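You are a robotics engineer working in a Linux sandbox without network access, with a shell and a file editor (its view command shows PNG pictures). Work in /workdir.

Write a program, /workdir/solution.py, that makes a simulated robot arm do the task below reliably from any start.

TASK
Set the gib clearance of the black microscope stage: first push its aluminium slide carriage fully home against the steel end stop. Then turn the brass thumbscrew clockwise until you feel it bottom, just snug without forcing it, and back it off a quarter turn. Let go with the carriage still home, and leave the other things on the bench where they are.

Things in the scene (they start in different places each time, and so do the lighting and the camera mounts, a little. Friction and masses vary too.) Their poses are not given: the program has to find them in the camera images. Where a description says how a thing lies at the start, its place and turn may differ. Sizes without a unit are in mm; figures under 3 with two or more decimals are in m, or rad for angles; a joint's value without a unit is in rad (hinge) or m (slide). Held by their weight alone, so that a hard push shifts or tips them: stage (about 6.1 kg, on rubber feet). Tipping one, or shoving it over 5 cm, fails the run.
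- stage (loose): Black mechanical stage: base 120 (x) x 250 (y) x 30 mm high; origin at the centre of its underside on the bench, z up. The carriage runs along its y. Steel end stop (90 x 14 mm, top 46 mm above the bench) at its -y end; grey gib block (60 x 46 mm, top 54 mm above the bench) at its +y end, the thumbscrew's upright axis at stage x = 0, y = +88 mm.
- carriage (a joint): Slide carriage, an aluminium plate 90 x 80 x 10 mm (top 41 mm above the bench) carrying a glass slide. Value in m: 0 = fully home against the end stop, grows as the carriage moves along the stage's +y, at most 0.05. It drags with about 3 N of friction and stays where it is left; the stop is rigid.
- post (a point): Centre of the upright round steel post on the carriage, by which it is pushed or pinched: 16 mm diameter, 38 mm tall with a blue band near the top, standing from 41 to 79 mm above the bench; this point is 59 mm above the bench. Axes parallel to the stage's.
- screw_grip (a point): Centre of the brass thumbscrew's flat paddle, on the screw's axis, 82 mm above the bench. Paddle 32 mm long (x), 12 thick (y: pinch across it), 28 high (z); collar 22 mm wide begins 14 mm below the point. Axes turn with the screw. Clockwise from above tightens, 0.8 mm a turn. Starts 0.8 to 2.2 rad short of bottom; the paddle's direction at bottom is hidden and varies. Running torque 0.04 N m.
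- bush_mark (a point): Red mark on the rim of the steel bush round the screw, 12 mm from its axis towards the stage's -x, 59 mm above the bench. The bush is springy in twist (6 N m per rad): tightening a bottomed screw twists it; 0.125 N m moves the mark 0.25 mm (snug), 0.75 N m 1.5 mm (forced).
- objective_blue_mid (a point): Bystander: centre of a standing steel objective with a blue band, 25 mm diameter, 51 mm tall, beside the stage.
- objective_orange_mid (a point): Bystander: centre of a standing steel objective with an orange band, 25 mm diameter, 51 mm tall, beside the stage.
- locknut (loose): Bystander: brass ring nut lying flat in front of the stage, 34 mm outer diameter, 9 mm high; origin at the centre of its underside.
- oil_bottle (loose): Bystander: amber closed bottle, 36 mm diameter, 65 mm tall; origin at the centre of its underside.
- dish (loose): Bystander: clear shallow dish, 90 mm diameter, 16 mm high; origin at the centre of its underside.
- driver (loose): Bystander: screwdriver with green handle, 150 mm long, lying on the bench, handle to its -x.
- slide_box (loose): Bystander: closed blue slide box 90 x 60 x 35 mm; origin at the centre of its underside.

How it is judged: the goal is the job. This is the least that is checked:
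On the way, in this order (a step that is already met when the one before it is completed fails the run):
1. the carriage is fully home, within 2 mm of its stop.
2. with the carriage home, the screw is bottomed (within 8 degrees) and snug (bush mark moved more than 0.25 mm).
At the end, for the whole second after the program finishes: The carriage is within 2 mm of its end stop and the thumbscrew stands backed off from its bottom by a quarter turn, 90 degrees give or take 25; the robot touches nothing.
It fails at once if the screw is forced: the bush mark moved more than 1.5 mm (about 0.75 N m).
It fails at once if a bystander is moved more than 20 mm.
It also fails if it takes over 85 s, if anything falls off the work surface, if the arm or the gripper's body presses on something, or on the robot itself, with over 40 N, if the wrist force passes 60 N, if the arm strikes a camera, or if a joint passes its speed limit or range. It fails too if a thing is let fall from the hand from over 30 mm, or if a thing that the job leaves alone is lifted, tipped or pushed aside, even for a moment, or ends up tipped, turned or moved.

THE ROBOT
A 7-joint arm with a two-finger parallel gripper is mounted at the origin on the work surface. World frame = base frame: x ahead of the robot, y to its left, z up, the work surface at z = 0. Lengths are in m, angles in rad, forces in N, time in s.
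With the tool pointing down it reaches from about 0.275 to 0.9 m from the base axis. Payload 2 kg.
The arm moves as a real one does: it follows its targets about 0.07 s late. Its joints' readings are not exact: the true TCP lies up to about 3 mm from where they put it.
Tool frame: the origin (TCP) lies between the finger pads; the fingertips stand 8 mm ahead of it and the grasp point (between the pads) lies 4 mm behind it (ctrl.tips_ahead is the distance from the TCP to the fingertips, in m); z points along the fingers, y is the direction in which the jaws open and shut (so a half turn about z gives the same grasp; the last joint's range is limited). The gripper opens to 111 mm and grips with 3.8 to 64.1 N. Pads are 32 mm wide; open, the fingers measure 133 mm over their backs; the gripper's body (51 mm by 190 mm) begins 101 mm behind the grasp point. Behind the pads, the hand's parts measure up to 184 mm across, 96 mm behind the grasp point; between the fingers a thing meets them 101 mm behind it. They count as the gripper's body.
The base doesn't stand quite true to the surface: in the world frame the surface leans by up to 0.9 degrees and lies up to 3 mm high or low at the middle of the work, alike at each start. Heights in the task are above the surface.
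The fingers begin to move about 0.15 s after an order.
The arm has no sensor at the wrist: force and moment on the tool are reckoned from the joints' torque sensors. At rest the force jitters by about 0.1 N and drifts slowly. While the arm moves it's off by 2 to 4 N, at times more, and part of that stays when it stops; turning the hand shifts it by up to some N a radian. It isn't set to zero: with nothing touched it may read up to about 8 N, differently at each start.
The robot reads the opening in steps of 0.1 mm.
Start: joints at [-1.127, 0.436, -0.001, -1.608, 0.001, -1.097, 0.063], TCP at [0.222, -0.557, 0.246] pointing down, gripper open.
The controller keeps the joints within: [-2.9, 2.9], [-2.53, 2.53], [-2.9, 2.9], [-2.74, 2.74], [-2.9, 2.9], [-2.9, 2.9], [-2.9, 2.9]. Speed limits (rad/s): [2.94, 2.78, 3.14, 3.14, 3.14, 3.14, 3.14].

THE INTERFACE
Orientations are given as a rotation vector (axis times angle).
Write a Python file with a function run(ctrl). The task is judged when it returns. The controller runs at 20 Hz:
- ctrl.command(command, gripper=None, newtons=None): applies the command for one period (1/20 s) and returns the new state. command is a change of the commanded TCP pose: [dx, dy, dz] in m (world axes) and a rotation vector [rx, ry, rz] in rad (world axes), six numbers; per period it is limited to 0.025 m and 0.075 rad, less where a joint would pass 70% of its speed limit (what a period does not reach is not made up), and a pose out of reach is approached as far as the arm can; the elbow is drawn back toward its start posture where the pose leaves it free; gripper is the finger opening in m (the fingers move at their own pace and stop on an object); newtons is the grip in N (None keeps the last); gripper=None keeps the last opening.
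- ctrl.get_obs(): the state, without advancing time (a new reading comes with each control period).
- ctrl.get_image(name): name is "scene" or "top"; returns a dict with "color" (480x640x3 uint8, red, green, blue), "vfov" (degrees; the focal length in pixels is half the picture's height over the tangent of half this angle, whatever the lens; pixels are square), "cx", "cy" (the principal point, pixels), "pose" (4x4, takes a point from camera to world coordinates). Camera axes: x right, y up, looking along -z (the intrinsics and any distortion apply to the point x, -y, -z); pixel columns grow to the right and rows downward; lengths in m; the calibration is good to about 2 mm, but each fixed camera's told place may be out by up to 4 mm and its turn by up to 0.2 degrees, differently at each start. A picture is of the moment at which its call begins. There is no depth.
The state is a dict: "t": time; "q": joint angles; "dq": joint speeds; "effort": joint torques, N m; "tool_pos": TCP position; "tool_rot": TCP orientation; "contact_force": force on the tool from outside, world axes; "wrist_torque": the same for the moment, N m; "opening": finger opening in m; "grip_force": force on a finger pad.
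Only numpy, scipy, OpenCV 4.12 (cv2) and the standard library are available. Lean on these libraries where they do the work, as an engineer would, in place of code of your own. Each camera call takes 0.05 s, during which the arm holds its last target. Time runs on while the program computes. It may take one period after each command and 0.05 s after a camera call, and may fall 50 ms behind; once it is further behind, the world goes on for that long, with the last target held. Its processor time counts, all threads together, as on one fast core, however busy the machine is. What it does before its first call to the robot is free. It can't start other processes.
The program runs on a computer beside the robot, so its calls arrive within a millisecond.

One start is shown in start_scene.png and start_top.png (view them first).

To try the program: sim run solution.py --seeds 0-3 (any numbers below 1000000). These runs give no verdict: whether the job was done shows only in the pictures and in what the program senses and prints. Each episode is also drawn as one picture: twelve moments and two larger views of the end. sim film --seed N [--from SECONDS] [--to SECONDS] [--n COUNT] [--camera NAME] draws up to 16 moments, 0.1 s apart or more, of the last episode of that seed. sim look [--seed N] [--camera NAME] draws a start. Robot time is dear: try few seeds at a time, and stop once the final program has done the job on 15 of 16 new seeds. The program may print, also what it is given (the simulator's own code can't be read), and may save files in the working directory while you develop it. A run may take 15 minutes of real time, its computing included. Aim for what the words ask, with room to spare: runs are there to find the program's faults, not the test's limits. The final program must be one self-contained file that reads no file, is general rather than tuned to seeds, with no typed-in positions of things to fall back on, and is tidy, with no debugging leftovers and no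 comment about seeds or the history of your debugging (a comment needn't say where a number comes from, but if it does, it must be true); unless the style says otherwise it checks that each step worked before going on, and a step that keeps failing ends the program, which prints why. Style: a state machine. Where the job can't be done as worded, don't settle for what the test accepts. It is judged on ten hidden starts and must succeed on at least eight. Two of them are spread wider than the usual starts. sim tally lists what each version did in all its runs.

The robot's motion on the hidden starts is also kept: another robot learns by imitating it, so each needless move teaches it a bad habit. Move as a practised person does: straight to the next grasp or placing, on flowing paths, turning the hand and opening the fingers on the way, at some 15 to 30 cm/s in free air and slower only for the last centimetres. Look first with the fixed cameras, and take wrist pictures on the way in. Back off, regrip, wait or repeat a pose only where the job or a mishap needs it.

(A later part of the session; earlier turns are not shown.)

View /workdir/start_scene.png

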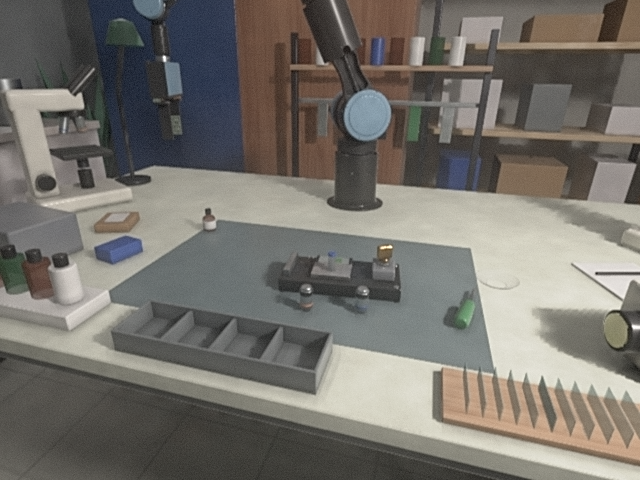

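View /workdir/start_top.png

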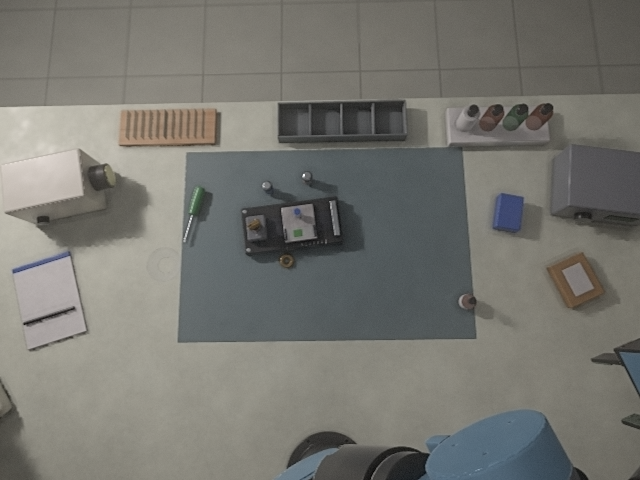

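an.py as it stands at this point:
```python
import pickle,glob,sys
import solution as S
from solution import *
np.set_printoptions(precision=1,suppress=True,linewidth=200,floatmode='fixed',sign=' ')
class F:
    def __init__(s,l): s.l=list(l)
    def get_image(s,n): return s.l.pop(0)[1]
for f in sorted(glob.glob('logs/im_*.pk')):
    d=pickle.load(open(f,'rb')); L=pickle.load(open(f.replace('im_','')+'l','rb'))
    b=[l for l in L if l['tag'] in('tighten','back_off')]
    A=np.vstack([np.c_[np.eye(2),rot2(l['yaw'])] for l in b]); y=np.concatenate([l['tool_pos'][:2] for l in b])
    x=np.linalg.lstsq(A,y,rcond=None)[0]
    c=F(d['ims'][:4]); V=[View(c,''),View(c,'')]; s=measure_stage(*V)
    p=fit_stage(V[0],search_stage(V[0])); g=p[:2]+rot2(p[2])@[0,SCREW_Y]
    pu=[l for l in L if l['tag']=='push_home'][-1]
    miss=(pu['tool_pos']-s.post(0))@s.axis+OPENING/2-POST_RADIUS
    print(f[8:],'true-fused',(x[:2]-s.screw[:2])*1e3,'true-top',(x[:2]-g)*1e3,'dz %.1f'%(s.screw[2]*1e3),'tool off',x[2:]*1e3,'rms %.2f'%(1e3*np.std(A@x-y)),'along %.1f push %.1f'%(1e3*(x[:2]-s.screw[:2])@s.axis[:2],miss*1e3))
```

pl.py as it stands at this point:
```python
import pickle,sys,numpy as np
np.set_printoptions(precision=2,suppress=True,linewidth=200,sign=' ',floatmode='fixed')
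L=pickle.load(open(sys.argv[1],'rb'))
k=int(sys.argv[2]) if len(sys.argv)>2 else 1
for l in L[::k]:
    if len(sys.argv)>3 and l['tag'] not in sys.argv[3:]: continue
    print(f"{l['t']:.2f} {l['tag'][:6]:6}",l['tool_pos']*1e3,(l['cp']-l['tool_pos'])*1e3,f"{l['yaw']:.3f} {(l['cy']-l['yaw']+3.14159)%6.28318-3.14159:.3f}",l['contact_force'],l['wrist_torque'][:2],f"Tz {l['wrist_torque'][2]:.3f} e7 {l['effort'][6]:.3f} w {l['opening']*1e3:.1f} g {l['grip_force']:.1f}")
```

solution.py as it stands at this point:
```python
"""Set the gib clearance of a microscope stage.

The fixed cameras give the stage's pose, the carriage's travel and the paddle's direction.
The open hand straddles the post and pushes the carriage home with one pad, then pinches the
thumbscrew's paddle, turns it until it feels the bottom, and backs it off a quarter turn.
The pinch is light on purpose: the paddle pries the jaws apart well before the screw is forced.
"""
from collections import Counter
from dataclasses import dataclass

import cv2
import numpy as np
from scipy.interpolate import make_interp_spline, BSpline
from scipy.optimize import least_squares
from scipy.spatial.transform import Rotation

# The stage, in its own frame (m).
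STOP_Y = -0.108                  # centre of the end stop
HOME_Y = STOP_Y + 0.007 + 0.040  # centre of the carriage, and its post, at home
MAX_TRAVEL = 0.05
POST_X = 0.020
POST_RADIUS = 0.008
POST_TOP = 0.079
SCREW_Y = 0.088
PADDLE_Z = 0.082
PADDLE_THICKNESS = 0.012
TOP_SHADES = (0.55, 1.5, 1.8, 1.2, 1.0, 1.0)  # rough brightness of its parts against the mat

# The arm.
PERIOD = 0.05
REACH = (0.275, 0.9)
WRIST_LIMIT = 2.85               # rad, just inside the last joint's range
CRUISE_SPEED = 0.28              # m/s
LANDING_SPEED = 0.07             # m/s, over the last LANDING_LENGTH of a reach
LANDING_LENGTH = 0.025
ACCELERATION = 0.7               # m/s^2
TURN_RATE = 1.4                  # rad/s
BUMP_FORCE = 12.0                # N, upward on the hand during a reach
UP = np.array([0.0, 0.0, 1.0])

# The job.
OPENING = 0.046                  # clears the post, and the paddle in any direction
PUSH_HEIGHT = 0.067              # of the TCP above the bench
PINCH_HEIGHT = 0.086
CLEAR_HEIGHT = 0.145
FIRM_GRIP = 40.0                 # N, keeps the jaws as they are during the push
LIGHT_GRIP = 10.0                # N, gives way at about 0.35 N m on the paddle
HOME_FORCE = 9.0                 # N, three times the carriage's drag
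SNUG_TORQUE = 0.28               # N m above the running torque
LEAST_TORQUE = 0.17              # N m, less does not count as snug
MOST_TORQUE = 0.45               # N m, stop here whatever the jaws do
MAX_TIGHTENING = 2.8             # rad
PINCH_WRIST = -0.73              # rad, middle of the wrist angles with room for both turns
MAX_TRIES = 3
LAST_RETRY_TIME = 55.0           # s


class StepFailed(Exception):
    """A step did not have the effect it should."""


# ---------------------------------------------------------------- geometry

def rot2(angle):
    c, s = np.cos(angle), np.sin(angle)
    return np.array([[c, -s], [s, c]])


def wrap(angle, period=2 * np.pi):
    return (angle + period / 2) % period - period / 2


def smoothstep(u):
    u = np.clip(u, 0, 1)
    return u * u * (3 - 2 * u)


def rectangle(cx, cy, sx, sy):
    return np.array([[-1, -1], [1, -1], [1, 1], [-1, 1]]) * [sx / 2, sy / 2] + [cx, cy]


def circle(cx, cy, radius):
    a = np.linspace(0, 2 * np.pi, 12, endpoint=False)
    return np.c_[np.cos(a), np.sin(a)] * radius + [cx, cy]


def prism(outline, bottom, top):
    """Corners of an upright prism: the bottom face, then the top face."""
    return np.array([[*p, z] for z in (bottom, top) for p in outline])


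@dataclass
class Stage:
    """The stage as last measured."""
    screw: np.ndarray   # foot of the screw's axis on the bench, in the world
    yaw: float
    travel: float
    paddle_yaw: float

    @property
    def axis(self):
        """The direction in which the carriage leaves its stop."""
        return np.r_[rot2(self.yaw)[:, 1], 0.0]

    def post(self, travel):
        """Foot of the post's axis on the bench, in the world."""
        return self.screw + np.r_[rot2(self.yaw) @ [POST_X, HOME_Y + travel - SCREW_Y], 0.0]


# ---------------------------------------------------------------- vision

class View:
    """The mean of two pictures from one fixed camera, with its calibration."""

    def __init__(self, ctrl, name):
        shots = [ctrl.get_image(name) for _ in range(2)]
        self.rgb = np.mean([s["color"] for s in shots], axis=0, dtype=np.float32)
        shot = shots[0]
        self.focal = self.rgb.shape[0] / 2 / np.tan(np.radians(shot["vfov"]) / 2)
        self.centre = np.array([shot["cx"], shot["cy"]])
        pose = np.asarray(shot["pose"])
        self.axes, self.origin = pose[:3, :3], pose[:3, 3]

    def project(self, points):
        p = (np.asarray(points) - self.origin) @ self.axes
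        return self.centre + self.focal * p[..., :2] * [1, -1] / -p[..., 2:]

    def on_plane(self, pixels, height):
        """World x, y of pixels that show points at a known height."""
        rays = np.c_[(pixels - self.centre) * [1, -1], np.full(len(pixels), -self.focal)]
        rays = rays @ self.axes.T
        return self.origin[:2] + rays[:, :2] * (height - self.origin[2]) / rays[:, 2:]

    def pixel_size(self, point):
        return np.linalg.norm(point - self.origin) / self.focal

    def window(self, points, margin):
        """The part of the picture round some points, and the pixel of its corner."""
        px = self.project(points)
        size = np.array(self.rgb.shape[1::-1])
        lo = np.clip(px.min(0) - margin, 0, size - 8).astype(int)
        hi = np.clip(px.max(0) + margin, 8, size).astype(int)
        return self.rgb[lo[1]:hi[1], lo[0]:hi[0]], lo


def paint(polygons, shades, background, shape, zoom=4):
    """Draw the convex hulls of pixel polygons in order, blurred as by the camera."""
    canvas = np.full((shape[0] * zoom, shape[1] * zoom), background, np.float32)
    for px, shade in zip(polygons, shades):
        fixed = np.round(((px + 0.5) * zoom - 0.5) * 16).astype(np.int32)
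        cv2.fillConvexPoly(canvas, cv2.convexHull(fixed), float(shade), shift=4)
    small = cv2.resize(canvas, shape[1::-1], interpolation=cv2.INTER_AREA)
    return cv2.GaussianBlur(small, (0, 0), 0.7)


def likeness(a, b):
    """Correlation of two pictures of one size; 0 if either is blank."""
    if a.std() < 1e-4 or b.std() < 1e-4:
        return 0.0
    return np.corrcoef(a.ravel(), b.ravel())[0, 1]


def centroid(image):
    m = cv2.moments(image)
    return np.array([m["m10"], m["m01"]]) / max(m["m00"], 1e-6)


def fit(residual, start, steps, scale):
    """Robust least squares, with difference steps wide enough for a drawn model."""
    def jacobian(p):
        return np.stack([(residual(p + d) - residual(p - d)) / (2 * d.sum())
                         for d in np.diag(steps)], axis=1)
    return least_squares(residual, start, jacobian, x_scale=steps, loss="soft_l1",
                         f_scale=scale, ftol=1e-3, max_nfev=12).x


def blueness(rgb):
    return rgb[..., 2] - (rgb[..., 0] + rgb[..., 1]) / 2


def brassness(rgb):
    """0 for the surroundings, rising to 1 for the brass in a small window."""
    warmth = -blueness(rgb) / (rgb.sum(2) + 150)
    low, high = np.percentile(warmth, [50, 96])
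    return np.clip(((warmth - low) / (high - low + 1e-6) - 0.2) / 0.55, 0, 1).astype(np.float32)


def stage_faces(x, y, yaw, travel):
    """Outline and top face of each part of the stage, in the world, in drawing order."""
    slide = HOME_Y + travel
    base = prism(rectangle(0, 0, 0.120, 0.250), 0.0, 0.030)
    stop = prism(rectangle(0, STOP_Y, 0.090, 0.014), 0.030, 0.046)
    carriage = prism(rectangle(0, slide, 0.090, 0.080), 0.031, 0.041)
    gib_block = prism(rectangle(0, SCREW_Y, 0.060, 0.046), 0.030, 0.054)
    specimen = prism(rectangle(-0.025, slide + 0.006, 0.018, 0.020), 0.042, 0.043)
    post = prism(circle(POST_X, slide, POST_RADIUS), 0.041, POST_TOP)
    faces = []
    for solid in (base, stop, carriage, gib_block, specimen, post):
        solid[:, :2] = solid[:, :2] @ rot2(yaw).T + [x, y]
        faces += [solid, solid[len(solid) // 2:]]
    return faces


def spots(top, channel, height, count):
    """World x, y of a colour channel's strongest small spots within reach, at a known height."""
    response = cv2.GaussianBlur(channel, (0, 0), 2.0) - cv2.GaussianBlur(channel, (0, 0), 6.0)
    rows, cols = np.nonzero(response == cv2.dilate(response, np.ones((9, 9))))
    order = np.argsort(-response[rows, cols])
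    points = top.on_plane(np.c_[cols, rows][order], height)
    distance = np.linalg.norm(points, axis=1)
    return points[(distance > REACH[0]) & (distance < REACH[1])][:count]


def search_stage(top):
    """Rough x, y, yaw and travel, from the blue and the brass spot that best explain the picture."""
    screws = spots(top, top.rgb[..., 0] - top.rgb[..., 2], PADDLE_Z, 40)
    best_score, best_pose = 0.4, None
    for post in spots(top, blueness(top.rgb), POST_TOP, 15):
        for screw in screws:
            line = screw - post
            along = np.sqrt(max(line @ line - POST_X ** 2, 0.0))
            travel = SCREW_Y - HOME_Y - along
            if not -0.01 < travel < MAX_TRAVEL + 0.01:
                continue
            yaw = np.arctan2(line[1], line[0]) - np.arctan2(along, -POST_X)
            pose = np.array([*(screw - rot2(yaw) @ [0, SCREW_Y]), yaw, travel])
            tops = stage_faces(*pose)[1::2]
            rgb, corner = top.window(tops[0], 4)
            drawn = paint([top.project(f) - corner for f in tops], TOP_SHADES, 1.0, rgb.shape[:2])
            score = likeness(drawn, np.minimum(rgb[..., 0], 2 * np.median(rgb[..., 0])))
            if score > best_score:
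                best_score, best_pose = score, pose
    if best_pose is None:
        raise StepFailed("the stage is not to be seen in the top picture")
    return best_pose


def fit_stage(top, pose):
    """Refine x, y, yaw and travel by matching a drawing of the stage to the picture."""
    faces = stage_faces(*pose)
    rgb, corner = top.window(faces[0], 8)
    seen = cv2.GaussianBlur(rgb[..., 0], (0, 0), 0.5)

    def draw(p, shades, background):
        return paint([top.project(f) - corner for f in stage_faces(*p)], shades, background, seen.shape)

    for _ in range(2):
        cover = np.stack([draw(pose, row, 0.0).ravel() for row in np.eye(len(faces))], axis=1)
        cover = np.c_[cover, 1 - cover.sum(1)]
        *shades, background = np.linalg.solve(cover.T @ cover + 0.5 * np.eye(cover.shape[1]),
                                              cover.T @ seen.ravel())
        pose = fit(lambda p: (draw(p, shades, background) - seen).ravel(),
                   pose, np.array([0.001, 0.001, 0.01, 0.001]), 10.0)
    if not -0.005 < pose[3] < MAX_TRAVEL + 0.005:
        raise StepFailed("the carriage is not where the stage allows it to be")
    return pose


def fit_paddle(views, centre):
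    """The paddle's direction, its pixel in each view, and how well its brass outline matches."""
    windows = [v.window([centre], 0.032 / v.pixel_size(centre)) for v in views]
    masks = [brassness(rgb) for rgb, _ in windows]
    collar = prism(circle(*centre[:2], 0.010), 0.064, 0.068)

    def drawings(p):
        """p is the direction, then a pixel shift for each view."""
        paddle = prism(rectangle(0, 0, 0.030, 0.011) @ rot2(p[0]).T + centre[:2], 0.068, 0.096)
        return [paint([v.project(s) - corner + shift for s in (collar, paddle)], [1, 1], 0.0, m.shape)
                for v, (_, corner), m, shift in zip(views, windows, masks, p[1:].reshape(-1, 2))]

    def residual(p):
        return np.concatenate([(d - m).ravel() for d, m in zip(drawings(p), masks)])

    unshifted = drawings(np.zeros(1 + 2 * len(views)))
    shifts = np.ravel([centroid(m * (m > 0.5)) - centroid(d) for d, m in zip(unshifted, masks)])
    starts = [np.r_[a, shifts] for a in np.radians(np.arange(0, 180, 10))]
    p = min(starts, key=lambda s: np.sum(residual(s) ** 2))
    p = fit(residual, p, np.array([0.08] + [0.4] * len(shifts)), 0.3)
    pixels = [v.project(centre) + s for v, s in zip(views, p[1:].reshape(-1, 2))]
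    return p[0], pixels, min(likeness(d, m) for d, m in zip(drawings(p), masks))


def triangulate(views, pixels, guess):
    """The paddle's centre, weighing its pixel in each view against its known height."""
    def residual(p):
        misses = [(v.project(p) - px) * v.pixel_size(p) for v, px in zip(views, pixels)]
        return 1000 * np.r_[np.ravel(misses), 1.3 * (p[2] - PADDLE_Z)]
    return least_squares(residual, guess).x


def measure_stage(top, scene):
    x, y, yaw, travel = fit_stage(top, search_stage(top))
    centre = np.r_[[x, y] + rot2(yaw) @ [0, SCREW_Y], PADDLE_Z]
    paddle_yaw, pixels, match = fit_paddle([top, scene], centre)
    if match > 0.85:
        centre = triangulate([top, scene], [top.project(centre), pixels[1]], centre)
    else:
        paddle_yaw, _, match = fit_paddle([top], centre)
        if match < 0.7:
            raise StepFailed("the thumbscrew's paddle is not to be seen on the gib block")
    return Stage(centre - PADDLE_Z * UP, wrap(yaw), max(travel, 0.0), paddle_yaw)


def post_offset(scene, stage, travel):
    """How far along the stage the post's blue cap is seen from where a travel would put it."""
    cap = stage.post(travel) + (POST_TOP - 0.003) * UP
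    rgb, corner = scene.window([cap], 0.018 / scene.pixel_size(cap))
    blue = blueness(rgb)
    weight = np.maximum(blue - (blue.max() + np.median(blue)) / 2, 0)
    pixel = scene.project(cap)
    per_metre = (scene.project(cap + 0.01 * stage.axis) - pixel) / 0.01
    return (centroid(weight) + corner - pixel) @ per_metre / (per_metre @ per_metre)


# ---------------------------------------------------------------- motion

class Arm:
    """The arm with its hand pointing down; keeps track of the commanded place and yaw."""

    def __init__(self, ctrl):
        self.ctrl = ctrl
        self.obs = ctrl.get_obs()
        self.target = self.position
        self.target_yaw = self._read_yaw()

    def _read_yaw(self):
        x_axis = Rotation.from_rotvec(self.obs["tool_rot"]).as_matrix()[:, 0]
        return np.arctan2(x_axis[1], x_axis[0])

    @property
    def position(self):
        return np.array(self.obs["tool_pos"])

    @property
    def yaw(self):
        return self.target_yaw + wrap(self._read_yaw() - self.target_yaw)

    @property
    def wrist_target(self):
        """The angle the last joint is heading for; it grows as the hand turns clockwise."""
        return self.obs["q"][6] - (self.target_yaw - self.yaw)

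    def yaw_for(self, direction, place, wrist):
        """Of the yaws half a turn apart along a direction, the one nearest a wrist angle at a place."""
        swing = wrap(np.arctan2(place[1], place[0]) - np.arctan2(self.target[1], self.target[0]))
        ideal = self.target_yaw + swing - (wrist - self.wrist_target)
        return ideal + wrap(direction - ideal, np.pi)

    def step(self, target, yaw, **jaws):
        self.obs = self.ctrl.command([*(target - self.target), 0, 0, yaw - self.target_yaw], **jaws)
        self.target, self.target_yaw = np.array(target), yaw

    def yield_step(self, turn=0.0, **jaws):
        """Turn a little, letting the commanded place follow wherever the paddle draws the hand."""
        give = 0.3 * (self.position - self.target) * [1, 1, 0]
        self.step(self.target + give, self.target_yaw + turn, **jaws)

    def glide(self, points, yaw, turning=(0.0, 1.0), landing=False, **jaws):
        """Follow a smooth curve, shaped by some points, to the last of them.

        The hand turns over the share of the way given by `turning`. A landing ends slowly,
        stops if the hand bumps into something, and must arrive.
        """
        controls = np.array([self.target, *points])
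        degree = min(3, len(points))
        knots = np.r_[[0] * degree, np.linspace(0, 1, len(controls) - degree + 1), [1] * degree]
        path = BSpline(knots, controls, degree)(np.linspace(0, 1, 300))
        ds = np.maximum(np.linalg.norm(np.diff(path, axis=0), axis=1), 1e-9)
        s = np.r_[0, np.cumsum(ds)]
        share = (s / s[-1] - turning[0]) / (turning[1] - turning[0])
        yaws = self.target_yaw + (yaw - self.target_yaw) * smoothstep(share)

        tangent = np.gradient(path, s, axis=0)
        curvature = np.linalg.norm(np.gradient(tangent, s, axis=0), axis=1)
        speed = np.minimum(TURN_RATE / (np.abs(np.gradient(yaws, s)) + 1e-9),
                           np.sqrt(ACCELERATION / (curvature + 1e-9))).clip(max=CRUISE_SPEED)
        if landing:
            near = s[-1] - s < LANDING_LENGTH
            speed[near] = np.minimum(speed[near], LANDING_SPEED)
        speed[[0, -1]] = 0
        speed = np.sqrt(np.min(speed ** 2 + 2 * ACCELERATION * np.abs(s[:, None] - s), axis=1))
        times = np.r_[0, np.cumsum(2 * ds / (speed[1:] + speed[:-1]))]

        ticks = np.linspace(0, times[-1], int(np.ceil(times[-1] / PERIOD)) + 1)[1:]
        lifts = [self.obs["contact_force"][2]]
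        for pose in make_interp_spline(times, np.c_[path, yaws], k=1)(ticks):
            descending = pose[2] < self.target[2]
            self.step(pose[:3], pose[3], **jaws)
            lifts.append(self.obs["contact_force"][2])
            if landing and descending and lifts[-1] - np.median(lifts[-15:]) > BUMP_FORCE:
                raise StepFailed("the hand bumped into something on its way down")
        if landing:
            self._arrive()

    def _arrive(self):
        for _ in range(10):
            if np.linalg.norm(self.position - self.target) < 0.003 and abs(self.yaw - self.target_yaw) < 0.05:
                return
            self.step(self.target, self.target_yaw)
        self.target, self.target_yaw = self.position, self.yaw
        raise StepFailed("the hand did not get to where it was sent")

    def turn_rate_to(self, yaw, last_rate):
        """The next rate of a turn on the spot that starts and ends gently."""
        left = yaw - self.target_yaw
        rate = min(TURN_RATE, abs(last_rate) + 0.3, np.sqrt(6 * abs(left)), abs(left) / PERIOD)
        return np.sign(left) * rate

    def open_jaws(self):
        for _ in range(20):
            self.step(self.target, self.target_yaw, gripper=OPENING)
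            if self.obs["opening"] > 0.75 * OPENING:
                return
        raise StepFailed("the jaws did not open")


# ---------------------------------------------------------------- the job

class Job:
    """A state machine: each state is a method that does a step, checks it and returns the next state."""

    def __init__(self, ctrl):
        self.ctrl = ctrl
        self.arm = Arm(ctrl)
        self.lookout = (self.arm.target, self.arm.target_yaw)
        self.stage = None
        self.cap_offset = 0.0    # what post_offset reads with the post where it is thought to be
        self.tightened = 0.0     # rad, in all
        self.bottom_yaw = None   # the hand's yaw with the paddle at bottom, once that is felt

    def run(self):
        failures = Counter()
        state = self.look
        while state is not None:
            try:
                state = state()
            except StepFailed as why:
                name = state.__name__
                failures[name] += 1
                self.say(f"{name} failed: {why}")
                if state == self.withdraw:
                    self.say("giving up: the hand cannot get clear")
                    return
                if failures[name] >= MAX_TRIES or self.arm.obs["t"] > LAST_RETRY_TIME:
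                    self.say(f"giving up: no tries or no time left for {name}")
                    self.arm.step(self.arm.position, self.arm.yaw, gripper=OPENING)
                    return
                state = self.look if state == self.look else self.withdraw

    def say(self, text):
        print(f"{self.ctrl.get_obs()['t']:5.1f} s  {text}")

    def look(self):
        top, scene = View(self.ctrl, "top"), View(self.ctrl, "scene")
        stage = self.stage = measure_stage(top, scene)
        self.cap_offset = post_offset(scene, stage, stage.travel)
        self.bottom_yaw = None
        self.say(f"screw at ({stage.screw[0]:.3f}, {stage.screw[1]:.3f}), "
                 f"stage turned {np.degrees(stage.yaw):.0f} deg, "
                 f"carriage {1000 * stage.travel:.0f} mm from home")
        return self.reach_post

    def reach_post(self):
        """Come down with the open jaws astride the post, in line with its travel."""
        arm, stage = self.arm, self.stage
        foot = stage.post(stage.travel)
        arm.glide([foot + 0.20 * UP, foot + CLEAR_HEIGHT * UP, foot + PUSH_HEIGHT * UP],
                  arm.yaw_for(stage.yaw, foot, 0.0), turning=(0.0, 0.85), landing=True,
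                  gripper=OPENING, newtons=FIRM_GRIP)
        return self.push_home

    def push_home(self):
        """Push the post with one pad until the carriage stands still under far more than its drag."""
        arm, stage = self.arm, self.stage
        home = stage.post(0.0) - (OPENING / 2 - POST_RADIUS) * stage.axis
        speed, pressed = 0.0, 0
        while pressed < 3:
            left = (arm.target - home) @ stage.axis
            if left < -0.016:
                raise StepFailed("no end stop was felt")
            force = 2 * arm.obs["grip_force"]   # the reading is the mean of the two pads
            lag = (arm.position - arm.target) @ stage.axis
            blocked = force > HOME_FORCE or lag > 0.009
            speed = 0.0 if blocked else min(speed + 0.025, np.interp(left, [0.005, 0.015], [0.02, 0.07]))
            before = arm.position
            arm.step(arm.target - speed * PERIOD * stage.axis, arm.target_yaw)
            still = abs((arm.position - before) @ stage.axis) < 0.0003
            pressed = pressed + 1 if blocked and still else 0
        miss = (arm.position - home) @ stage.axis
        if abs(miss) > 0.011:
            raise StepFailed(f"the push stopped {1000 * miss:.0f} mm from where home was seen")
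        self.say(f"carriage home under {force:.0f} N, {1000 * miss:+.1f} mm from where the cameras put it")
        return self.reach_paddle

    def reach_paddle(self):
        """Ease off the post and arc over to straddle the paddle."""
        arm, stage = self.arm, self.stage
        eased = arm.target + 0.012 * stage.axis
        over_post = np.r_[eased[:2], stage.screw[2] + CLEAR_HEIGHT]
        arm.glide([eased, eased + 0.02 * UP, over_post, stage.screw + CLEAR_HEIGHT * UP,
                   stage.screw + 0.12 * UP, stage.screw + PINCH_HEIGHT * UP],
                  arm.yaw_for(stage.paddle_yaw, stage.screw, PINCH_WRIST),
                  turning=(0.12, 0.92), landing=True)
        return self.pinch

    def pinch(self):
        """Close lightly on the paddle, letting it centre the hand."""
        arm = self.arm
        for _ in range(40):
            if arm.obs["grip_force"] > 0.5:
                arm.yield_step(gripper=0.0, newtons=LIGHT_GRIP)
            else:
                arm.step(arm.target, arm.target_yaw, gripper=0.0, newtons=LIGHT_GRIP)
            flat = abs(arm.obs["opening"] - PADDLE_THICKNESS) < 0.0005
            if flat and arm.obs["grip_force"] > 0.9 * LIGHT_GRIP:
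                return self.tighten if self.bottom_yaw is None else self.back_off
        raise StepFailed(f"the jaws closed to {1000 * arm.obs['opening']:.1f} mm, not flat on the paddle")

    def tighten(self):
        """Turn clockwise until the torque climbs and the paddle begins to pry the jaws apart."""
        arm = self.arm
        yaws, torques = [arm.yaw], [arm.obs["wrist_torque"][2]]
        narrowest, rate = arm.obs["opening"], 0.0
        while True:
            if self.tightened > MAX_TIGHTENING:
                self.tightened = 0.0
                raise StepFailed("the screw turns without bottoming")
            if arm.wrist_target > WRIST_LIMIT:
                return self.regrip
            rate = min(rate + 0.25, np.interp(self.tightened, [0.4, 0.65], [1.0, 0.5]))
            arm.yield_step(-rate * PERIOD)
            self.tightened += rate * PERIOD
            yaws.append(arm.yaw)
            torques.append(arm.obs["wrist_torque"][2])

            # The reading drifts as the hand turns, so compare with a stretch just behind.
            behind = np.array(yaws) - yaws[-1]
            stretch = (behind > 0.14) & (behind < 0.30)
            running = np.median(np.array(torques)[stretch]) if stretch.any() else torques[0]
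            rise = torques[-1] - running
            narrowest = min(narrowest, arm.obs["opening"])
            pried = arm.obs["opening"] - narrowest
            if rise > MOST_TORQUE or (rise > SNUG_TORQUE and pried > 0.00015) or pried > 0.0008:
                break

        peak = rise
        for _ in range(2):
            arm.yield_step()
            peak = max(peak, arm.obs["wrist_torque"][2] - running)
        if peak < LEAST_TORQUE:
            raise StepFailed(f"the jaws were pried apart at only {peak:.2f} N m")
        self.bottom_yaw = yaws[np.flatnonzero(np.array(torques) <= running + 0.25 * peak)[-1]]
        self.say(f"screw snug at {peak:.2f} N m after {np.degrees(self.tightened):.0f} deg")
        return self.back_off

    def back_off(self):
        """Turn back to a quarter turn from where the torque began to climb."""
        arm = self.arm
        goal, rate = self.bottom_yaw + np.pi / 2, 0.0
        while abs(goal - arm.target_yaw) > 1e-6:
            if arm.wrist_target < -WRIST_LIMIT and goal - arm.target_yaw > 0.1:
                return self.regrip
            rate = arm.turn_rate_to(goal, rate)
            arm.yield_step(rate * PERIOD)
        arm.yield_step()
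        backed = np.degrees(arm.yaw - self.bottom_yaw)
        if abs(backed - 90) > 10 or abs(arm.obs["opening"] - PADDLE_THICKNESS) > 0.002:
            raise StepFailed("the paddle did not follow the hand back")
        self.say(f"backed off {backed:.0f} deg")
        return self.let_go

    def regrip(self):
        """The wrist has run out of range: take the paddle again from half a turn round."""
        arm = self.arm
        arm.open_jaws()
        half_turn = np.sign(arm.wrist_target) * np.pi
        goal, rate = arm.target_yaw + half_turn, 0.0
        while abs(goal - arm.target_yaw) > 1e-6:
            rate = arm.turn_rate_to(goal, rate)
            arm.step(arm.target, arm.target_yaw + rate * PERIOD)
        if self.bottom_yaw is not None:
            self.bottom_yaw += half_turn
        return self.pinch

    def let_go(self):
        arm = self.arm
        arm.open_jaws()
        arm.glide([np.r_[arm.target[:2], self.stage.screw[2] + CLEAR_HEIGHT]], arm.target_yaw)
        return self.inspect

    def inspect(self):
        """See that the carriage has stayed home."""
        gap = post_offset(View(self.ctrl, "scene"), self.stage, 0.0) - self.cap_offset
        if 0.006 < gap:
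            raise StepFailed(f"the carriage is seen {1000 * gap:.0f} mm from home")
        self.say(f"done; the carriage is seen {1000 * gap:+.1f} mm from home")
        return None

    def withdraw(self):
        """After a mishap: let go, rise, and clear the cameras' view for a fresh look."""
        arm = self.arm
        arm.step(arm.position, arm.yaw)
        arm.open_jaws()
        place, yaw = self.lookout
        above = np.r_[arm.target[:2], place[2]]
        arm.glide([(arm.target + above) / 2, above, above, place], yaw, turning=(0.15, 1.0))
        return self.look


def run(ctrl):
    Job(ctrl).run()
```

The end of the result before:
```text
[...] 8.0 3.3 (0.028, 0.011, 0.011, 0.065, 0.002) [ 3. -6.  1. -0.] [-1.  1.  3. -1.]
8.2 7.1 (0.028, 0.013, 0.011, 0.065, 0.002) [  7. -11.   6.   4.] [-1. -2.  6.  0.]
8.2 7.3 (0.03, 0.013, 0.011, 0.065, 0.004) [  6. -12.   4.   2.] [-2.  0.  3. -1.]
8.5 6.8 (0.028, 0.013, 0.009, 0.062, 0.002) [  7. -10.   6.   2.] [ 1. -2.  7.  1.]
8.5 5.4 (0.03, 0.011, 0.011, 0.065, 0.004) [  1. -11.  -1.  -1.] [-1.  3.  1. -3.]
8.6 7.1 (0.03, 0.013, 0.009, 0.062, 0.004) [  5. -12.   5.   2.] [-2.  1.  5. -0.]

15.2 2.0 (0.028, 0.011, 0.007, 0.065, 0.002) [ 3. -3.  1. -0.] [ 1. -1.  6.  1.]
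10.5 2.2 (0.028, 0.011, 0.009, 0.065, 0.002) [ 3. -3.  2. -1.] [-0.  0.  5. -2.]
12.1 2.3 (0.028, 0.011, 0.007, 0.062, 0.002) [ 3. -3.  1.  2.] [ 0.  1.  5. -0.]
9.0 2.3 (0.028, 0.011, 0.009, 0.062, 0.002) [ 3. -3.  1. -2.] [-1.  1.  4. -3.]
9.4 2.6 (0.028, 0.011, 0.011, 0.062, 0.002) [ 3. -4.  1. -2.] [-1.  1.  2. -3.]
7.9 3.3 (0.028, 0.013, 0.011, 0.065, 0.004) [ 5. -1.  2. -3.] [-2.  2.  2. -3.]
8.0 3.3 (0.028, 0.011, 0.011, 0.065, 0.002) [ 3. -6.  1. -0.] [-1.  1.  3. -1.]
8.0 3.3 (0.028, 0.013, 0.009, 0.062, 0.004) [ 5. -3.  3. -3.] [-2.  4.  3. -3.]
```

```bash
cd /workdir; python3 - <<'E'
s=open('solution.py').read()
def rep(a,b):
    global s
    assert s.count(a)==1,a
    s=s.replace(a,b)
rep("# centre of the carriage, and its post, at home","# centre of the carriage at home")
rep("POST_X = 0.020\n","POST_X = 0.020\nPOST_Y = HOME_Y - 0.002          # at home\n")
rep("[POST_X, HOME_Y + travel - SCREW_Y]","[POST_X, POST_Y + travel - SCREW_Y]")
rep("circle(POST_X, slide, POST_RADIUS)","circle(POST_X, POST_Y + travel, POST_RADIUS)")
rep("travel = SCREW_Y - HOME_Y - along","travel = SCREW_Y - POST_Y - along")
rep("""0.010), 0.064, 0.068)
""","""0.011), 0.065, 0.068)
    rounded = np.r_[rectangle(0, 0, 0.028, 0.006), rectangle(0, 0, 0.022, PADDLE_THICKNESS)]
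""")
rep("prism(rectangle(0, 0, 0.030, 0.011) @ rot2(p[0]).T + centre[:2], 0.068, 0.096)","prism(rounded @ rot2(p[0]).T + centre[:2], 0.069, 0.095)")
a=s.index("    paddle_yaw, pixels, match = fit_paddle([top, scene]"); b=s.index("    return Stage(centre")
s=s[:a]+'''    paddle_yaw, _, match = fit_paddle([top], centre)
    if match < 0.7:
        raise StepFailed("the thumbscrew's paddle is not to be seen on the gib block")
    _, pixels, match = fit_paddle([top, scene], centre)
    if match > 0.85:
        centre = triangulate([top, scene], [top.project(centre), pixels[1]], centre)
'''+s[b:]
rep("give = 0.3 *","give = 0.45 *")
rep("SNUG_TORQUE =","PAD_GIVE = 0.001                 # m, how much further the hand gets under that force\nCLOSING_SPEED = 0.09             # m/s\nSNUG_TORQUE =")
rep("(OPENING / 2 - POST_RADIUS) * stage.axis","(OPENING / 2 - POST_RADIUS + PAD_GIVE) * stage.axis")
rep("""        self.tightened = 0.0     # rad""","""        self.screw = None        # stage.screw, corrected by where the end stop was felt
        self.grip = LIGHT_GRIP
        self.tightened = 0.0     # rad""")
rep("""        self.say(f"carriage home""","""        self.screw = stage.screw + miss * stage.axis
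        self.say(f"carriage home""")
rep("""stage.screw[2] + CLEAR_HEIGHT]
        arm.glide([eased, eased + 0.02 * UP, over_post, stage.screw + CLEAR_HEIGHT * UP,
                   stage.screw + 0.12 * UP, stage.screw + PINCH_HEIGHT * UP],
                  arm.yaw_for(stage.paddle_yaw, stage.screw, PINCH_WRIST),""","""screw[2] + CLEAR_HEIGHT]
        arm.glide([eased, eased + 0.02 * UP, over_post, screw + CLEAR_HEIGHT * UP,
                   screw + 0.12 * UP, screw + PINCH_HEIGHT * UP],
                  arm.yaw_for(stage.paddle_yaw, screw, PINCH_WRIST),""")
rep("""        arm, stage = self.arm, self.stage
        eased""","""        arm, stage, screw = self.arm, self.stage, self.screw
        eased""")
rep("self.stage.screw[2] + CLEAR","self.screw[2] + CLEAR")
rep("""        for _ in range(40):
            if arm.obs["grip_force"] > 0.5:
                arm.yield_step(gripper=0.0, newtons=LIGHT_GRIP)
            else:
                arm.step(arm.target, arm.target_yaw, gripper=0.0, newtons=LIGHT_GRIP)
""","""        for tick in range(1, 50):
            jaws = dict(gripper=max(OPENING - CLOSING_SPEED * PERIOD * tick, 0.0), newtons=self.grip)
            if arm.obs["grip_force"] > 0.5:
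                arm.yield_step(**jaws)
            else:
                arm.step(arm.target, arm.target_yaw, **jaws)
""")
rep("0.9 * LIGHT_GRIP","0.9 * self.grip")
rep("arm.yield_step(-rate * PERIOD)","arm.yield_step(-rate * PERIOD, gripper=0.0)")
rep("""        if peak < LEAST_TORQUE:
""","""        if peak < LEAST_TORQUE:
            self.grip += 0.25 * LIGHT_GRIP
""")
rep("if 0.006 < gap","if gap > 0.006")
rep("make_interp_spline, BSpline","BSpline, make_interp_spline")
open('solution.py','w').write(s)
E
mkdir -p old; mv logs/* old/; cat solution.py dev_tail.py > dev.py; sim run dev.py --seeds 20-25 | grep -v drawn; python3 an.py
```

```text
seed 20: ran (18.87 s, 0.17 s of it while the program computed)
  peaks (forces smoothed over 0.04 s; joint_speed as a share of its limit): {'wrist_N': 13.86, 'joint_speed': 0.38}
  printed:
      0.3 s  screw at (0.590, 0.014), stage turned 1 deg, carriage 23 mm from home
      4.3 s  carriage home under 12 N, +4.9 mm from where the cameras put it
     10.8 s  screw snug at 0.46 N m after 109 deg
     12.3 s  backed off 90 deg
     13.3 s  done; the carriage is seen -0.3 mm from home
    axis err along/across [5.8 3.1] after: travel 0.7 stage moved [ 0.1 -0.1 -0.1] paddle from bottom 86 q7 [-1.87  0.13]
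    0589_1014
seed 21: ran (18.84 s, 0.14 s of it while the program computed)
  peaks (forces smoothed over 0.04 s; joint_speed as a share of its limit): {'wrist_N': 13.56, 'joint_speed': 0.39}
  printed:
      0.3 s  screw at (0.641, 0.055), stage turned -21 deg, carriage 38 mm from home
      4.8 s  carriage home under 11 N, +0.3 mm from where the cameras put it
     11.0 s  screw snug at 0.53 N m after 104 deg
     12.5 s  backed off 89 deg
     13.5 s  done; the carriage is seen -0.5 mm from home
    axis err along/across [ 0.4 -0.4] after: travel 0.0 stage moved [0.1 0.2 0. ] paddle from bottom 95 q7 [-1.08  0.51]
    0640_1055
seed 22: ran (16.84 s, 0.19 s of it while the program computed)
  peaks (forces smoothed over 0.04 s; joint_speed as a share of its limit): {'wrist_N': 12.99, 'joint_speed': 0.41}
  printed:
      0.3 s  screw at (0.563, -0.099), stage turned 8 deg, carriage 18 mm from home
      4.0 s  carriage home under 12 N, +1.1 mm from where the cameras put it
      9.4 s  screw snug at 0.47 N m after 96 deg
     11.0 s  backed off 90 deg
     12.0 s  done; the carriage is seen -0.5 mm from home
    axis err along/across [4.2 3.9] after: travel 0.5 stage moved [ 0.2  0.  -0.2] paddle from bottom 86 q7 [-0.38  1.78]
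    0563_0901
seed 23: ran (18.2 s, 0.15 s of it while the program computed)
  peaks (forces smoothed over 0.04 s; joint_speed as a share of its limit): {'wrist_N': 18.56, 'joint_speed': 0.4}
  printed:
      0.3 s  screw at (0.583, 0.159), stage turned -20 deg, carriage 36 mm from home
      4.7 s  carriage home under 12 N, +4.4 mm from where the cameras put it
      9.0 s  screw snug at 0.54 N m after 35 deg
     10.6 s  backed off 90 deg
     11.6 s  done; the carriage is seen +0.1 mm from home
    axis err along/across [4.3 0.6] after: travel 0.0 stage moved [ 0.9  0.5 -0.4] paddle from bottom 87 q7 [-2.89  0.62]
    0582_1158
seed 24: ran (18.83 s, 0.18 s of it while the program computed)
  peaks (forces smoothed over 0.04 s; joint_speed as a share of its limit): {'wrist_N': 17.2, 'joint_speed': 0.38}
  printed:
      0.3 s  screw at (0.448, 0.145), stage turned 0 deg, carriage 24 mm from home
      4.6 s  carriage home under 10 N, -1.0 mm from where the cameras put it
     10.3 s  screw snug at 0.30 N m after 80 deg
     11.8 s  backed off 90 deg
     12.8 s  done; the carriage is seen -1.2 mm from home
    axis err along/across [2.  4.5] after: travel 0.0 stage moved [ 0.4 -0.  -0.3] paddle from bottom 93 q7 [-2.4   0.25]
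    0447_1144
seed 25: ran (17.14 s, 0.24 s of it while the program computed)
  peaks (forces smoothed over 0.04 s; joint_speed as a share of its limit): {'wrist_N': 17.08, 'joint_speed': 0.39}
  printed:
      0.3 s  screw at (0.429, 0.068), stage turned -7 deg, carriage 36 mm from home
      4.3 s  carriage home under 12 N, +3.4 mm from where the cameras put it
      8.9 s  screw snug at 0.34 N m after 60 deg
     10.4 s  backed off 90 deg
     11.4 s  done; the carriage is seen -0.7 mm from home
    axis err along/across [4.3 4.8] after: travel 0.5 stage moved [-0.4 -0.4  0.2] paddle from bottom 93 q7 [-2.09  0.22]
    0429_1068
6 run
0429_1068.pk true-fused [ 5.3  3.0] true-top [ 6.0  2.2] dz -0.8 tool off [ 0.7  0.2] rms 0.10 along 3.6 push 2.4
0447_1144.pk true-fused [ 5.4 -0.9] true-top [ 5.7 -2.8] dz -0.2 tool off [ 3.5  0.2] rms 0.13 along -0.9 push -2.0
0563_0901.pk true-fused [ 4.8  1.6] true-top [ 3.5  4.0] dz 0.4 tool off [-4.1 -0.3] rms 0.08 along 1.0 push 0.1
0582_1158.pk true-fused [ 2.5  3.7] true-top [ 1.7  7.2] dz 0.5 tool off [ 0.7  0.3] rms 0.09 along 4.3 push 3.4
0589_1014.pk true-fused [ 2.6  4.9] true-top [ 3.0  5.4] dz -0.6 tool off [ 1.0  0.3] rms 0.14 along 4.9 push 3.9
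0640_1055.pk true-fused [-0.1  0.4] true-top [-0.6 -1.5] dz 0.9 tool off [-0.4  0.1] rms 0.17 along 0.3 push -0.7
```

```bash
cd /workdir; python3 pl.py logs/0582_1158.pkl 1 pinch tighten | cut -c1-200; echo;  python3 pl.py logs/0640_1055.pkl 1 tighten | tail -14; echo; python3 pl.py logs/0589_1014.pkl 1 tighten | tail -14; cat > pv2.py <<'E'
import pickle,glob,sys
from solution import *
class F:
    def __init__(s,l): s.l=list(l)
    def get_image(s,n): return s.l.pop(0)[1]
rows=[]
for f in sorted(glob.glob('logs/im_*.pk')):
    d=pickle.load(open(f,'rb')); c=F(d['ims'][:4]); V=[View(c,''),View(c,'')]
    row=[]
    x,y,yaw,tr=fit_stage(V[0],search_stage(V[0])); c0=np.r_[[x, y] + rot2(yaw) @ [0, SCREW_Y], PADDLE_Z]
    a,px,m=fit_paddle(V[:1],c0); a2,px,m2=fit_paddle(V,c0); print(f,np.degrees([a,a2]),m,m2)
    for v,p in zip(V,px):
        w,co=v.window([c0],16); w=cv2.resize(w[...,::-1]*1.3,None,fx=8,fy=8,interpolation=cv2.INTER_CUBIC).clip(0,255).astype(np.uint8)
        w2=w.copy()
        for ang,col in((a,(0,0,255)),(a2,(255,0,0))):
            q=v.project(prism(rectangle(0,0,.032,.012)@rot2(ang).T+c0[:2],.068,.096)[4:])+p-v.project(c0)
            cv2.polylines(w2,[((q-co+.5)*8).astype(np.int32)],True,col,1)
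        row+=[w[:256,:256],w2[:256,:256]]
    rows.append(np.hstack(row))
cv2.imwrite('pics/p.png',np.vstack(rows))
E
python3 pv2.py
```

View /workdir/pics/p.png

```text
7.62 pinch  [ 583.36  162.34   86.15] [ 0.98  0.31  0.32] 2.267 -0.001 [-14.49  -2.08  -0.53] [ 0.05 -0.34] Tz -1.118 e7 -1.208 w 46.0 g 0.0
7.67 pinch  [ 582.63  162.20   85.09] [ 1.71  0.46  1.39] 2.267 -0.001 [-14.54  -2.22  -0.16] [-0.00 -0.25] Tz -1.098 e7 -1.187 w 46.0 g 0.0
7.72 pinch  [ 582.78  162.25   85.24] [ 1.56  0.40  1.23] 2.266 -0.001 [-14.40  -2.07   0.67] [-0.01 -0.25] Tz -1.100 e7 -1.190 w 46.0 g 0.0
7.77 pinch  [ 583.38  162.40   85.67] [ 0.95  0.25  0.80] 2.266 -0.000 [-14.38  -2.03   0.41] [ 0.02 -0.30] Tz -1.142 e7 -1.227 w 43.2 g 0.0
7.82 pinch  [ 583.90  162.48   86.08] [ 0.44  0.18  0.39] 2.266 -0.000 [-14.22  -2.13   0.03] [ 0.06 -0.34] Tz -1.107 e7 -1.194 w 39.3 g 0.0
7.87 pinch  [ 584.17  162.46   86.40] [ 0.17  0.19  0.07] 2.266 0.000 [-14.42  -2.17   0.24] [ 0.03 -0.33] Tz -1.128 e7 -1.215 w 35.0 g 0.0
7.92 pinch  [ 584.31  162.43   86.68] [ 0.03  0.23 -0.20] 2.266 0.000 [-14.59  -2.05   0.15] [ 0.04 -0.33] Tz -1.133 e7 -1.228 w 30.6 g 0.0
7.97 pinch  [ 584.40  162.42   86.94] [-0.06  0.23 -0.46] 2.266 0.000 [-14.75  -1.96   0.02] [ 0.04 -0.35] Tz -1.163 e7 -1.256 w 26.1 g 0.0
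8.02 pinch  [ 584.49  162.45   87.18] [-0.15  0.21 -0.71] 2.266 0.000 [-14.71  -2.08   0.31] [ 0.02 -0.31] Tz -1.130 e7 -1.229 w 21.6 g 0.0
8.07 pinch  [ 584.55  162.50   87.31] [-0.21  0.15 -0.84] 2.266 0.000 [-14.66  -2.28   0.19] [ 0.05 -0.33] Tz -1.122 e7 -1.218 w 17.1 g 0.0
8.12 pinch  [ 584.54  162.54   87.28] [-0.20  0.11 -0.81] 2.266 0.000 [-14.64  -2.32   0.55] [-0.05 -0.29] Tz -1.133 e7 -1.220 w 12.7 g 0.6
8.17 pinch  [ 584.52  162.43   87.22] [-0.09  0.18 -0.75] 2.266 0.000 [-15.30  -2.05   3.62] [ 0.04 -0.23] Tz -1.187 e7 -1.269 w 12.0 g 10.0
8.22 tighte [ 584.55  162.45   87.19] [-0.08  0.08 -0.72] 2.264 -0.010 [-15.51  -2.50   4.48] [-0.10 -0.10] Tz -1.162 e7 -1.183 w 12.0 g 10.0
8.27 tighte [ 584.58  162.42   87.17] [-0.08  0.07 -0.69] 2.253 -0.025 [-15.56  -2.64   5.78] [ 0.00  0.03] Tz -0.975 e7 -0.865 w 12.0 g 10.0
8.32 tighte [ 584.62  162.39   87.14] [-0.08  0.07 -0.67] 2.231 -0.040 [-16.60  -1.28   6.28] [ 0.20  0.06] Tz -1.045 e7 -0.908 w 12.0 g 10.0
8.37 tighte [ 584.65  162.38   87.14] [-0.08  0.05 -0.66] 2.195 -0.055 [-16.83  -0.60   5.91] [ 0.35  0.10] Tz -0.974 e7 -0.826 w 12.0 g 10.0
8.42 tighte [ 584.68  162.39   87.14] [-0.07  0.02 -0.66] 2.150 -0.059 [-16.92  -0.20   4.89] [ 0.49  0.05] Tz -0.886 e7 -0.754 w 12.0 g 10.0
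8.47 tighte [ 584.70  162.43   87.12] [-0.06 -0.03 -0.64] 2.102 -0.061 [-16.57   0.74   4.76] [ 0.46  0.03] Tz -0.865 e7 -0.747 w 12.0 g 10.0
8.52 tighte [ 584.71  162.49   87.10] [-0.04 -0.08 -0.63] 2.053 -0.062 [-15.45   0.52   4.80] [ 0.29 -0.01] Tz -0.772 e7 -0.653 w 12.0 g 10.0
8.57 tighte [ 584.73  162.57   87.09] [-0.04 -0.12 -0.62] 2.003 -0.062 [-15.77   0.34   5.07] [ 0.10 -0.01] Tz -0.760 e7 -0.644 w 12.0 g 10.0
8.62 tighte [ 584.75  162.61   87.08] [-0.04 -0.11 -0.60] 1.954 -0.063 [-15.90   0.38   4.72] [ 0.03 -0.09] Tz -0.717 e7 -0.601 w 12.0 g 10.0
8.67 tighte [ 584.78  162.65   87.07] [-0.05 -0.10 -0.60] 1.904 -0.063 [-16.49   1.26   5.20] [-0.04 -0.04] Tz -0.756 e7 -0.642 w 12.0 g 10.0
8.72 tighte [ 584.80  162.67   87.06] [-0.06 -0.08 -0.58] 1.854 -0.061 [-16.54   1.20   4.52] [-0.03 -0.14] Tz -0.662 e7 -0.546 w 12.0 g 10.0
8.77 tighte [ 584.84  162.70   87.04] [-0.07 -0.07 -0.56] 1.807 -0.056 [-16.52   1.43   4.83] [-0.07 -0.07] Tz -0.568 e7 -0.466 w 12.0 g 10.0
8.82 tighte [ 584.89  162.74   87.01] [-0.08 -0.08 -0.54] 1.763 -0.051 [-17.21   1.38   4.99] [-0.13 -0.04] Tz -0.514 e7 -0.396 w 12.0 g 10.0
8.87 tighte [ 584.93  162.77   86.98] [-0.09 -0.08 -0.51] 1.724 -0.046 [-17.98   1.29   5.25] [-0.21 -0.02] Tz -0.406 e7 -0.306 w 12.0 g 10.0
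8.92 tighte [ 584.95  162.79   86.97] [-0.07 -0.06 -0.49] 1.688 -0.042 [-17.53   0.70   5.75] [-0.22  0.04] Tz -0.237 e7 -0.138 w 12.0 g 10.0
8.97 tighte [ 584.98  162.79   86.96] [-0.07 -0.03 -0.49] 1.661 -0.014 [-18.15   1.00   5.38] [-0.15  0.01] Tz -0.197 e7 -0.148 w 12.0 g 10.0
9.02 tighte [ 584.99  162.84   86.92] [-0.04 -0.06 -0.44] 1.651 -0.005 [-18.18   0.92   7.17] [-0.25  0.07] Tz -0.176 e7 -0.104 w 12.0 g 10.0

10.34 tighte [ 640.30   55.75   87.04] [-0.01 -0.02 -0.15] -0.182 -0.032 [-4.86  3.00  2.23] [-0.38  0.14] Tz 0.047 e7 0.156 w 12.0 g 10.0
10.39 tighte [ 640.30   55.76   87.04] [-0.01 -0.02 -0.15] -0.207 -0.032 [-5.18  3.09  2.69] [-0.32  0.19] Tz 0.113 e7 0.211 w 12.0 g 10.0
10.44 tighte [ 640.33   55.77   87.04] [-0.03 -0.02 -0.15] -0.232 -0.032 [-4.35  2.60  2.36] [-0.28  0.15] Tz 0.114 e7 0.222 w 12.0 g 10.0
10.49 tighte [ 640.34   55.77   87.03] [-0.03 -0.02 -0.14] -0.257 -0.032 [-5.06  1.93  2.46] [-0.23  0.15] Tz 0.265 e7 0.367 w 12.0 g 10.0
10.54 tighte [ 640.34   55.78   87.03] [-0.02 -0.02 -0.14] -0.282 -0.032 [-4.59  1.89  2.79] [-0.18  0.24] Tz 0.215 e7 0.316 w 12.0 g 10.0
10.59 tighte [ 640.34   55.79   87.02] [-0.01 -0.02 -0.14] -0.307 -0.032 [-4.62  2.26  2.56] [-0.24  0.24] Tz 0.197 e7 0.302 w 12.0 g 10.0
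10.64 tighte [ 640.34   55.80   87.02] [-0.00 -0.02 -0.13] -0.332 -0.032 [-4.32  2.41  3.00] [-0.18  0.33] Tz 0.148 e7 0.247 w 12.0 g 10.0
10.69 tighte [ 640.34   55.80   87.02] [-0.00 -0.01 -0.13] -0.357 -0.032 [-4.51  2.50  2.97] [-0.19  0.31] Tz 0.174 e7 0.281 w 12.0 g 10.0
10.74 tighte [ 640.34   55.81   87.01] [ 0.00 -0.02 -0.12] -0.382 -0.032 [-4.23  2.62  3.58] [-0.15  0.39] Tz 0.150 e7 0.251 w 12.0 g 10.0
10.79 tighte [ 640.34   55.79   87.02] [ 0.00  0.01 -0.13] -0.406 -0.032 [-4.70  2.48  3.82] [-0.05  0.37] Tz 0.362 e7 0.472 w 12.0 g 10.0
10.84 tighte [ 640.34   55.77   87.01] [-0.00  0.03 -0.12] -0.431 -0.033 [-5.03  2.58  3.62] [-0.13  0.34] Tz 0.468 e7 0.580 w 12.0 g 10.0
10.89 tighte [ 640.34   55.76   87.01] [-0.00  0.03 -0.12] -0.455 -0.033 [-4.83  2.19  3.53] [-0.10  0.34] Tz 0.589 e7 0.700 w 12.1 g 10.0
10.94 tighte [ 640.37   55.71   87.00] [-0.03  0.06 -0.11] -0.476 -0.013 [-4.92  3.00  3.72] [-0.16  0.32] Tz 0.568 e7 0.648 w 12.2 g 10.1
10.99 tighte [ 640.39   55.73   86.96] [-0.03  0.01 -0.07] -0.484 -0.004 [-5.41  2.28  6.05] [-0.18  0.37] Tz 0.648 e7 0.745 w 12.2 g 10.1

10.12 tighte [ 592.81   20.04   85.79] [-0.05  0.03 -0.37] 0.544 -0.031 [-0.68 -8.33  4.93] [-0.35  0.22] Tz -0.225 e7 -0.117 w 12.0 g 10.0
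10.17 tighte [ 592.83   20.03   85.79] [-0.05  0.03 -0.37] 0.519 -0.031 [-0.94 -7.43  4.40] [-0.24  0.24] Tz -0.195 e7 -0.093 w 12.0 g 10.0
10.22 tighte [ 592.84   20.01   85.79] [-0.04  0.03 -0.37] 0.494 -0.031 [-0.52 -7.16  4.55] [-0.26  0.23] Tz -0.139 e7 -0.036 w 12.0 g 10.0
10.27 tighte [ 592.85   19.99   85.79] [-0.03  0.04 -0.36] 0.469 -0.031 [-0.47 -7.57  4.67] [-0.28  0.23] Tz -0.104 e7 -0.007 w 12.0 g 10.0
10.32 tighte [ 592.86   19.98   85.78] [-0.03  0.04 -0.36] 0.444 -0.031 [-0.61 -6.91  4.46] [-0.21  0.25] Tz -0.107 e7 0.003 w 12.0 g 10.0
10.37 tighte [ 592.88   19.96   85.78] [-0.03  0.03 -0.35] 0.419 -0.031 [-0.49 -7.08  5.03] [-0.28  0.24] Tz -0.086 e7 0.025 w 12.0 g 10.0
10.42 tighte [ 592.94   19.94   85.78] [-0.07  0.04 -0.35] 0.394 -0.031 [-0.89 -7.08  4.82] [-0.29  0.25] Tz -0.081 e7 0.032 w 12.0 g 10.0
10.47 tighte [ 592.94   19.93   85.77] [-0.04  0.04 -0.35] 0.369 -0.031 [-0.95 -6.73  4.29] [-0.20  0.24] Tz -0.081 e7 0.032 w 12.0 g 10.0
10.52 tighte [ 592.96   19.88   85.77] [-0.04  0.06 -0.34] 0.345 -0.032 [-1.10 -6.78  3.67] [-0.18  0.24] Tz 0.014 e7 0.123 w 12.0 g 10.0
10.57 tighte [ 593.00   19.84   85.77] [-0.07  0.08 -0.34] 0.320 -0.032 [-0.90 -6.48  3.55] [-0.21  0.21] Tz 0.119 e7 0.228 w 12.0 g 10.0
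10.62 tighte [ 593.06   19.79   85.76] [-0.09  0.10 -0.34] 0.296 -0.033 [-0.76 -6.69  3.69] [-0.28  0.18] Tz 0.241 e7 0.342 w 12.1 g 10.0
10.67 tighte [ 593.08   19.74   85.76] [-0.08  0.10 -0.33] 0.271 -0.033 [-1.09 -6.36  3.57] [-0.26  0.20] Tz 0.268 e7 0.387 w 12.2 g 10.1
10.72 tighte [ 593.11   19.67   85.73] [-0.07  0.13 -0.31] 0.250 -0.013 [-0.88 -5.84  4.10] [-0.19  0.18] Tz 0.324 e7 0.391 w 12.4 g 10.0
10.77 tighte [ 593.13   19.68   85.67] [-0.05  0.05 -0.25] 0.242 -0.004 [-1.83 -6.49  6.77] [-0.33  0.30] Tz 0.311 e7 0.393 w 12.6 g 10.2
logs/im_0429_1068.pk [89.96849179 81.74656266] 0.9851657201208622 0.9792877855440123
logs/im_0447_1144.pk [138.63407393 138.60816162] 0.9867822981917039 0.9593851133813802
logs/im_0563_0901.pk [156.16645795 158.18591146] 0.9868683655248172 0.9734171872000181
logs/im_0582_1158.pk [129.82921772 130.21170661] 0.9921726749658922 0.9679733234744595
logs/im_0589_1014.pk [122.36508076 124.46406526] 0.9941916520308965 0.981421777359487
logs/im_0640_1055.pk [76.45588078 71.74036307] 0.9945933995099406 0.9788228611768299
```

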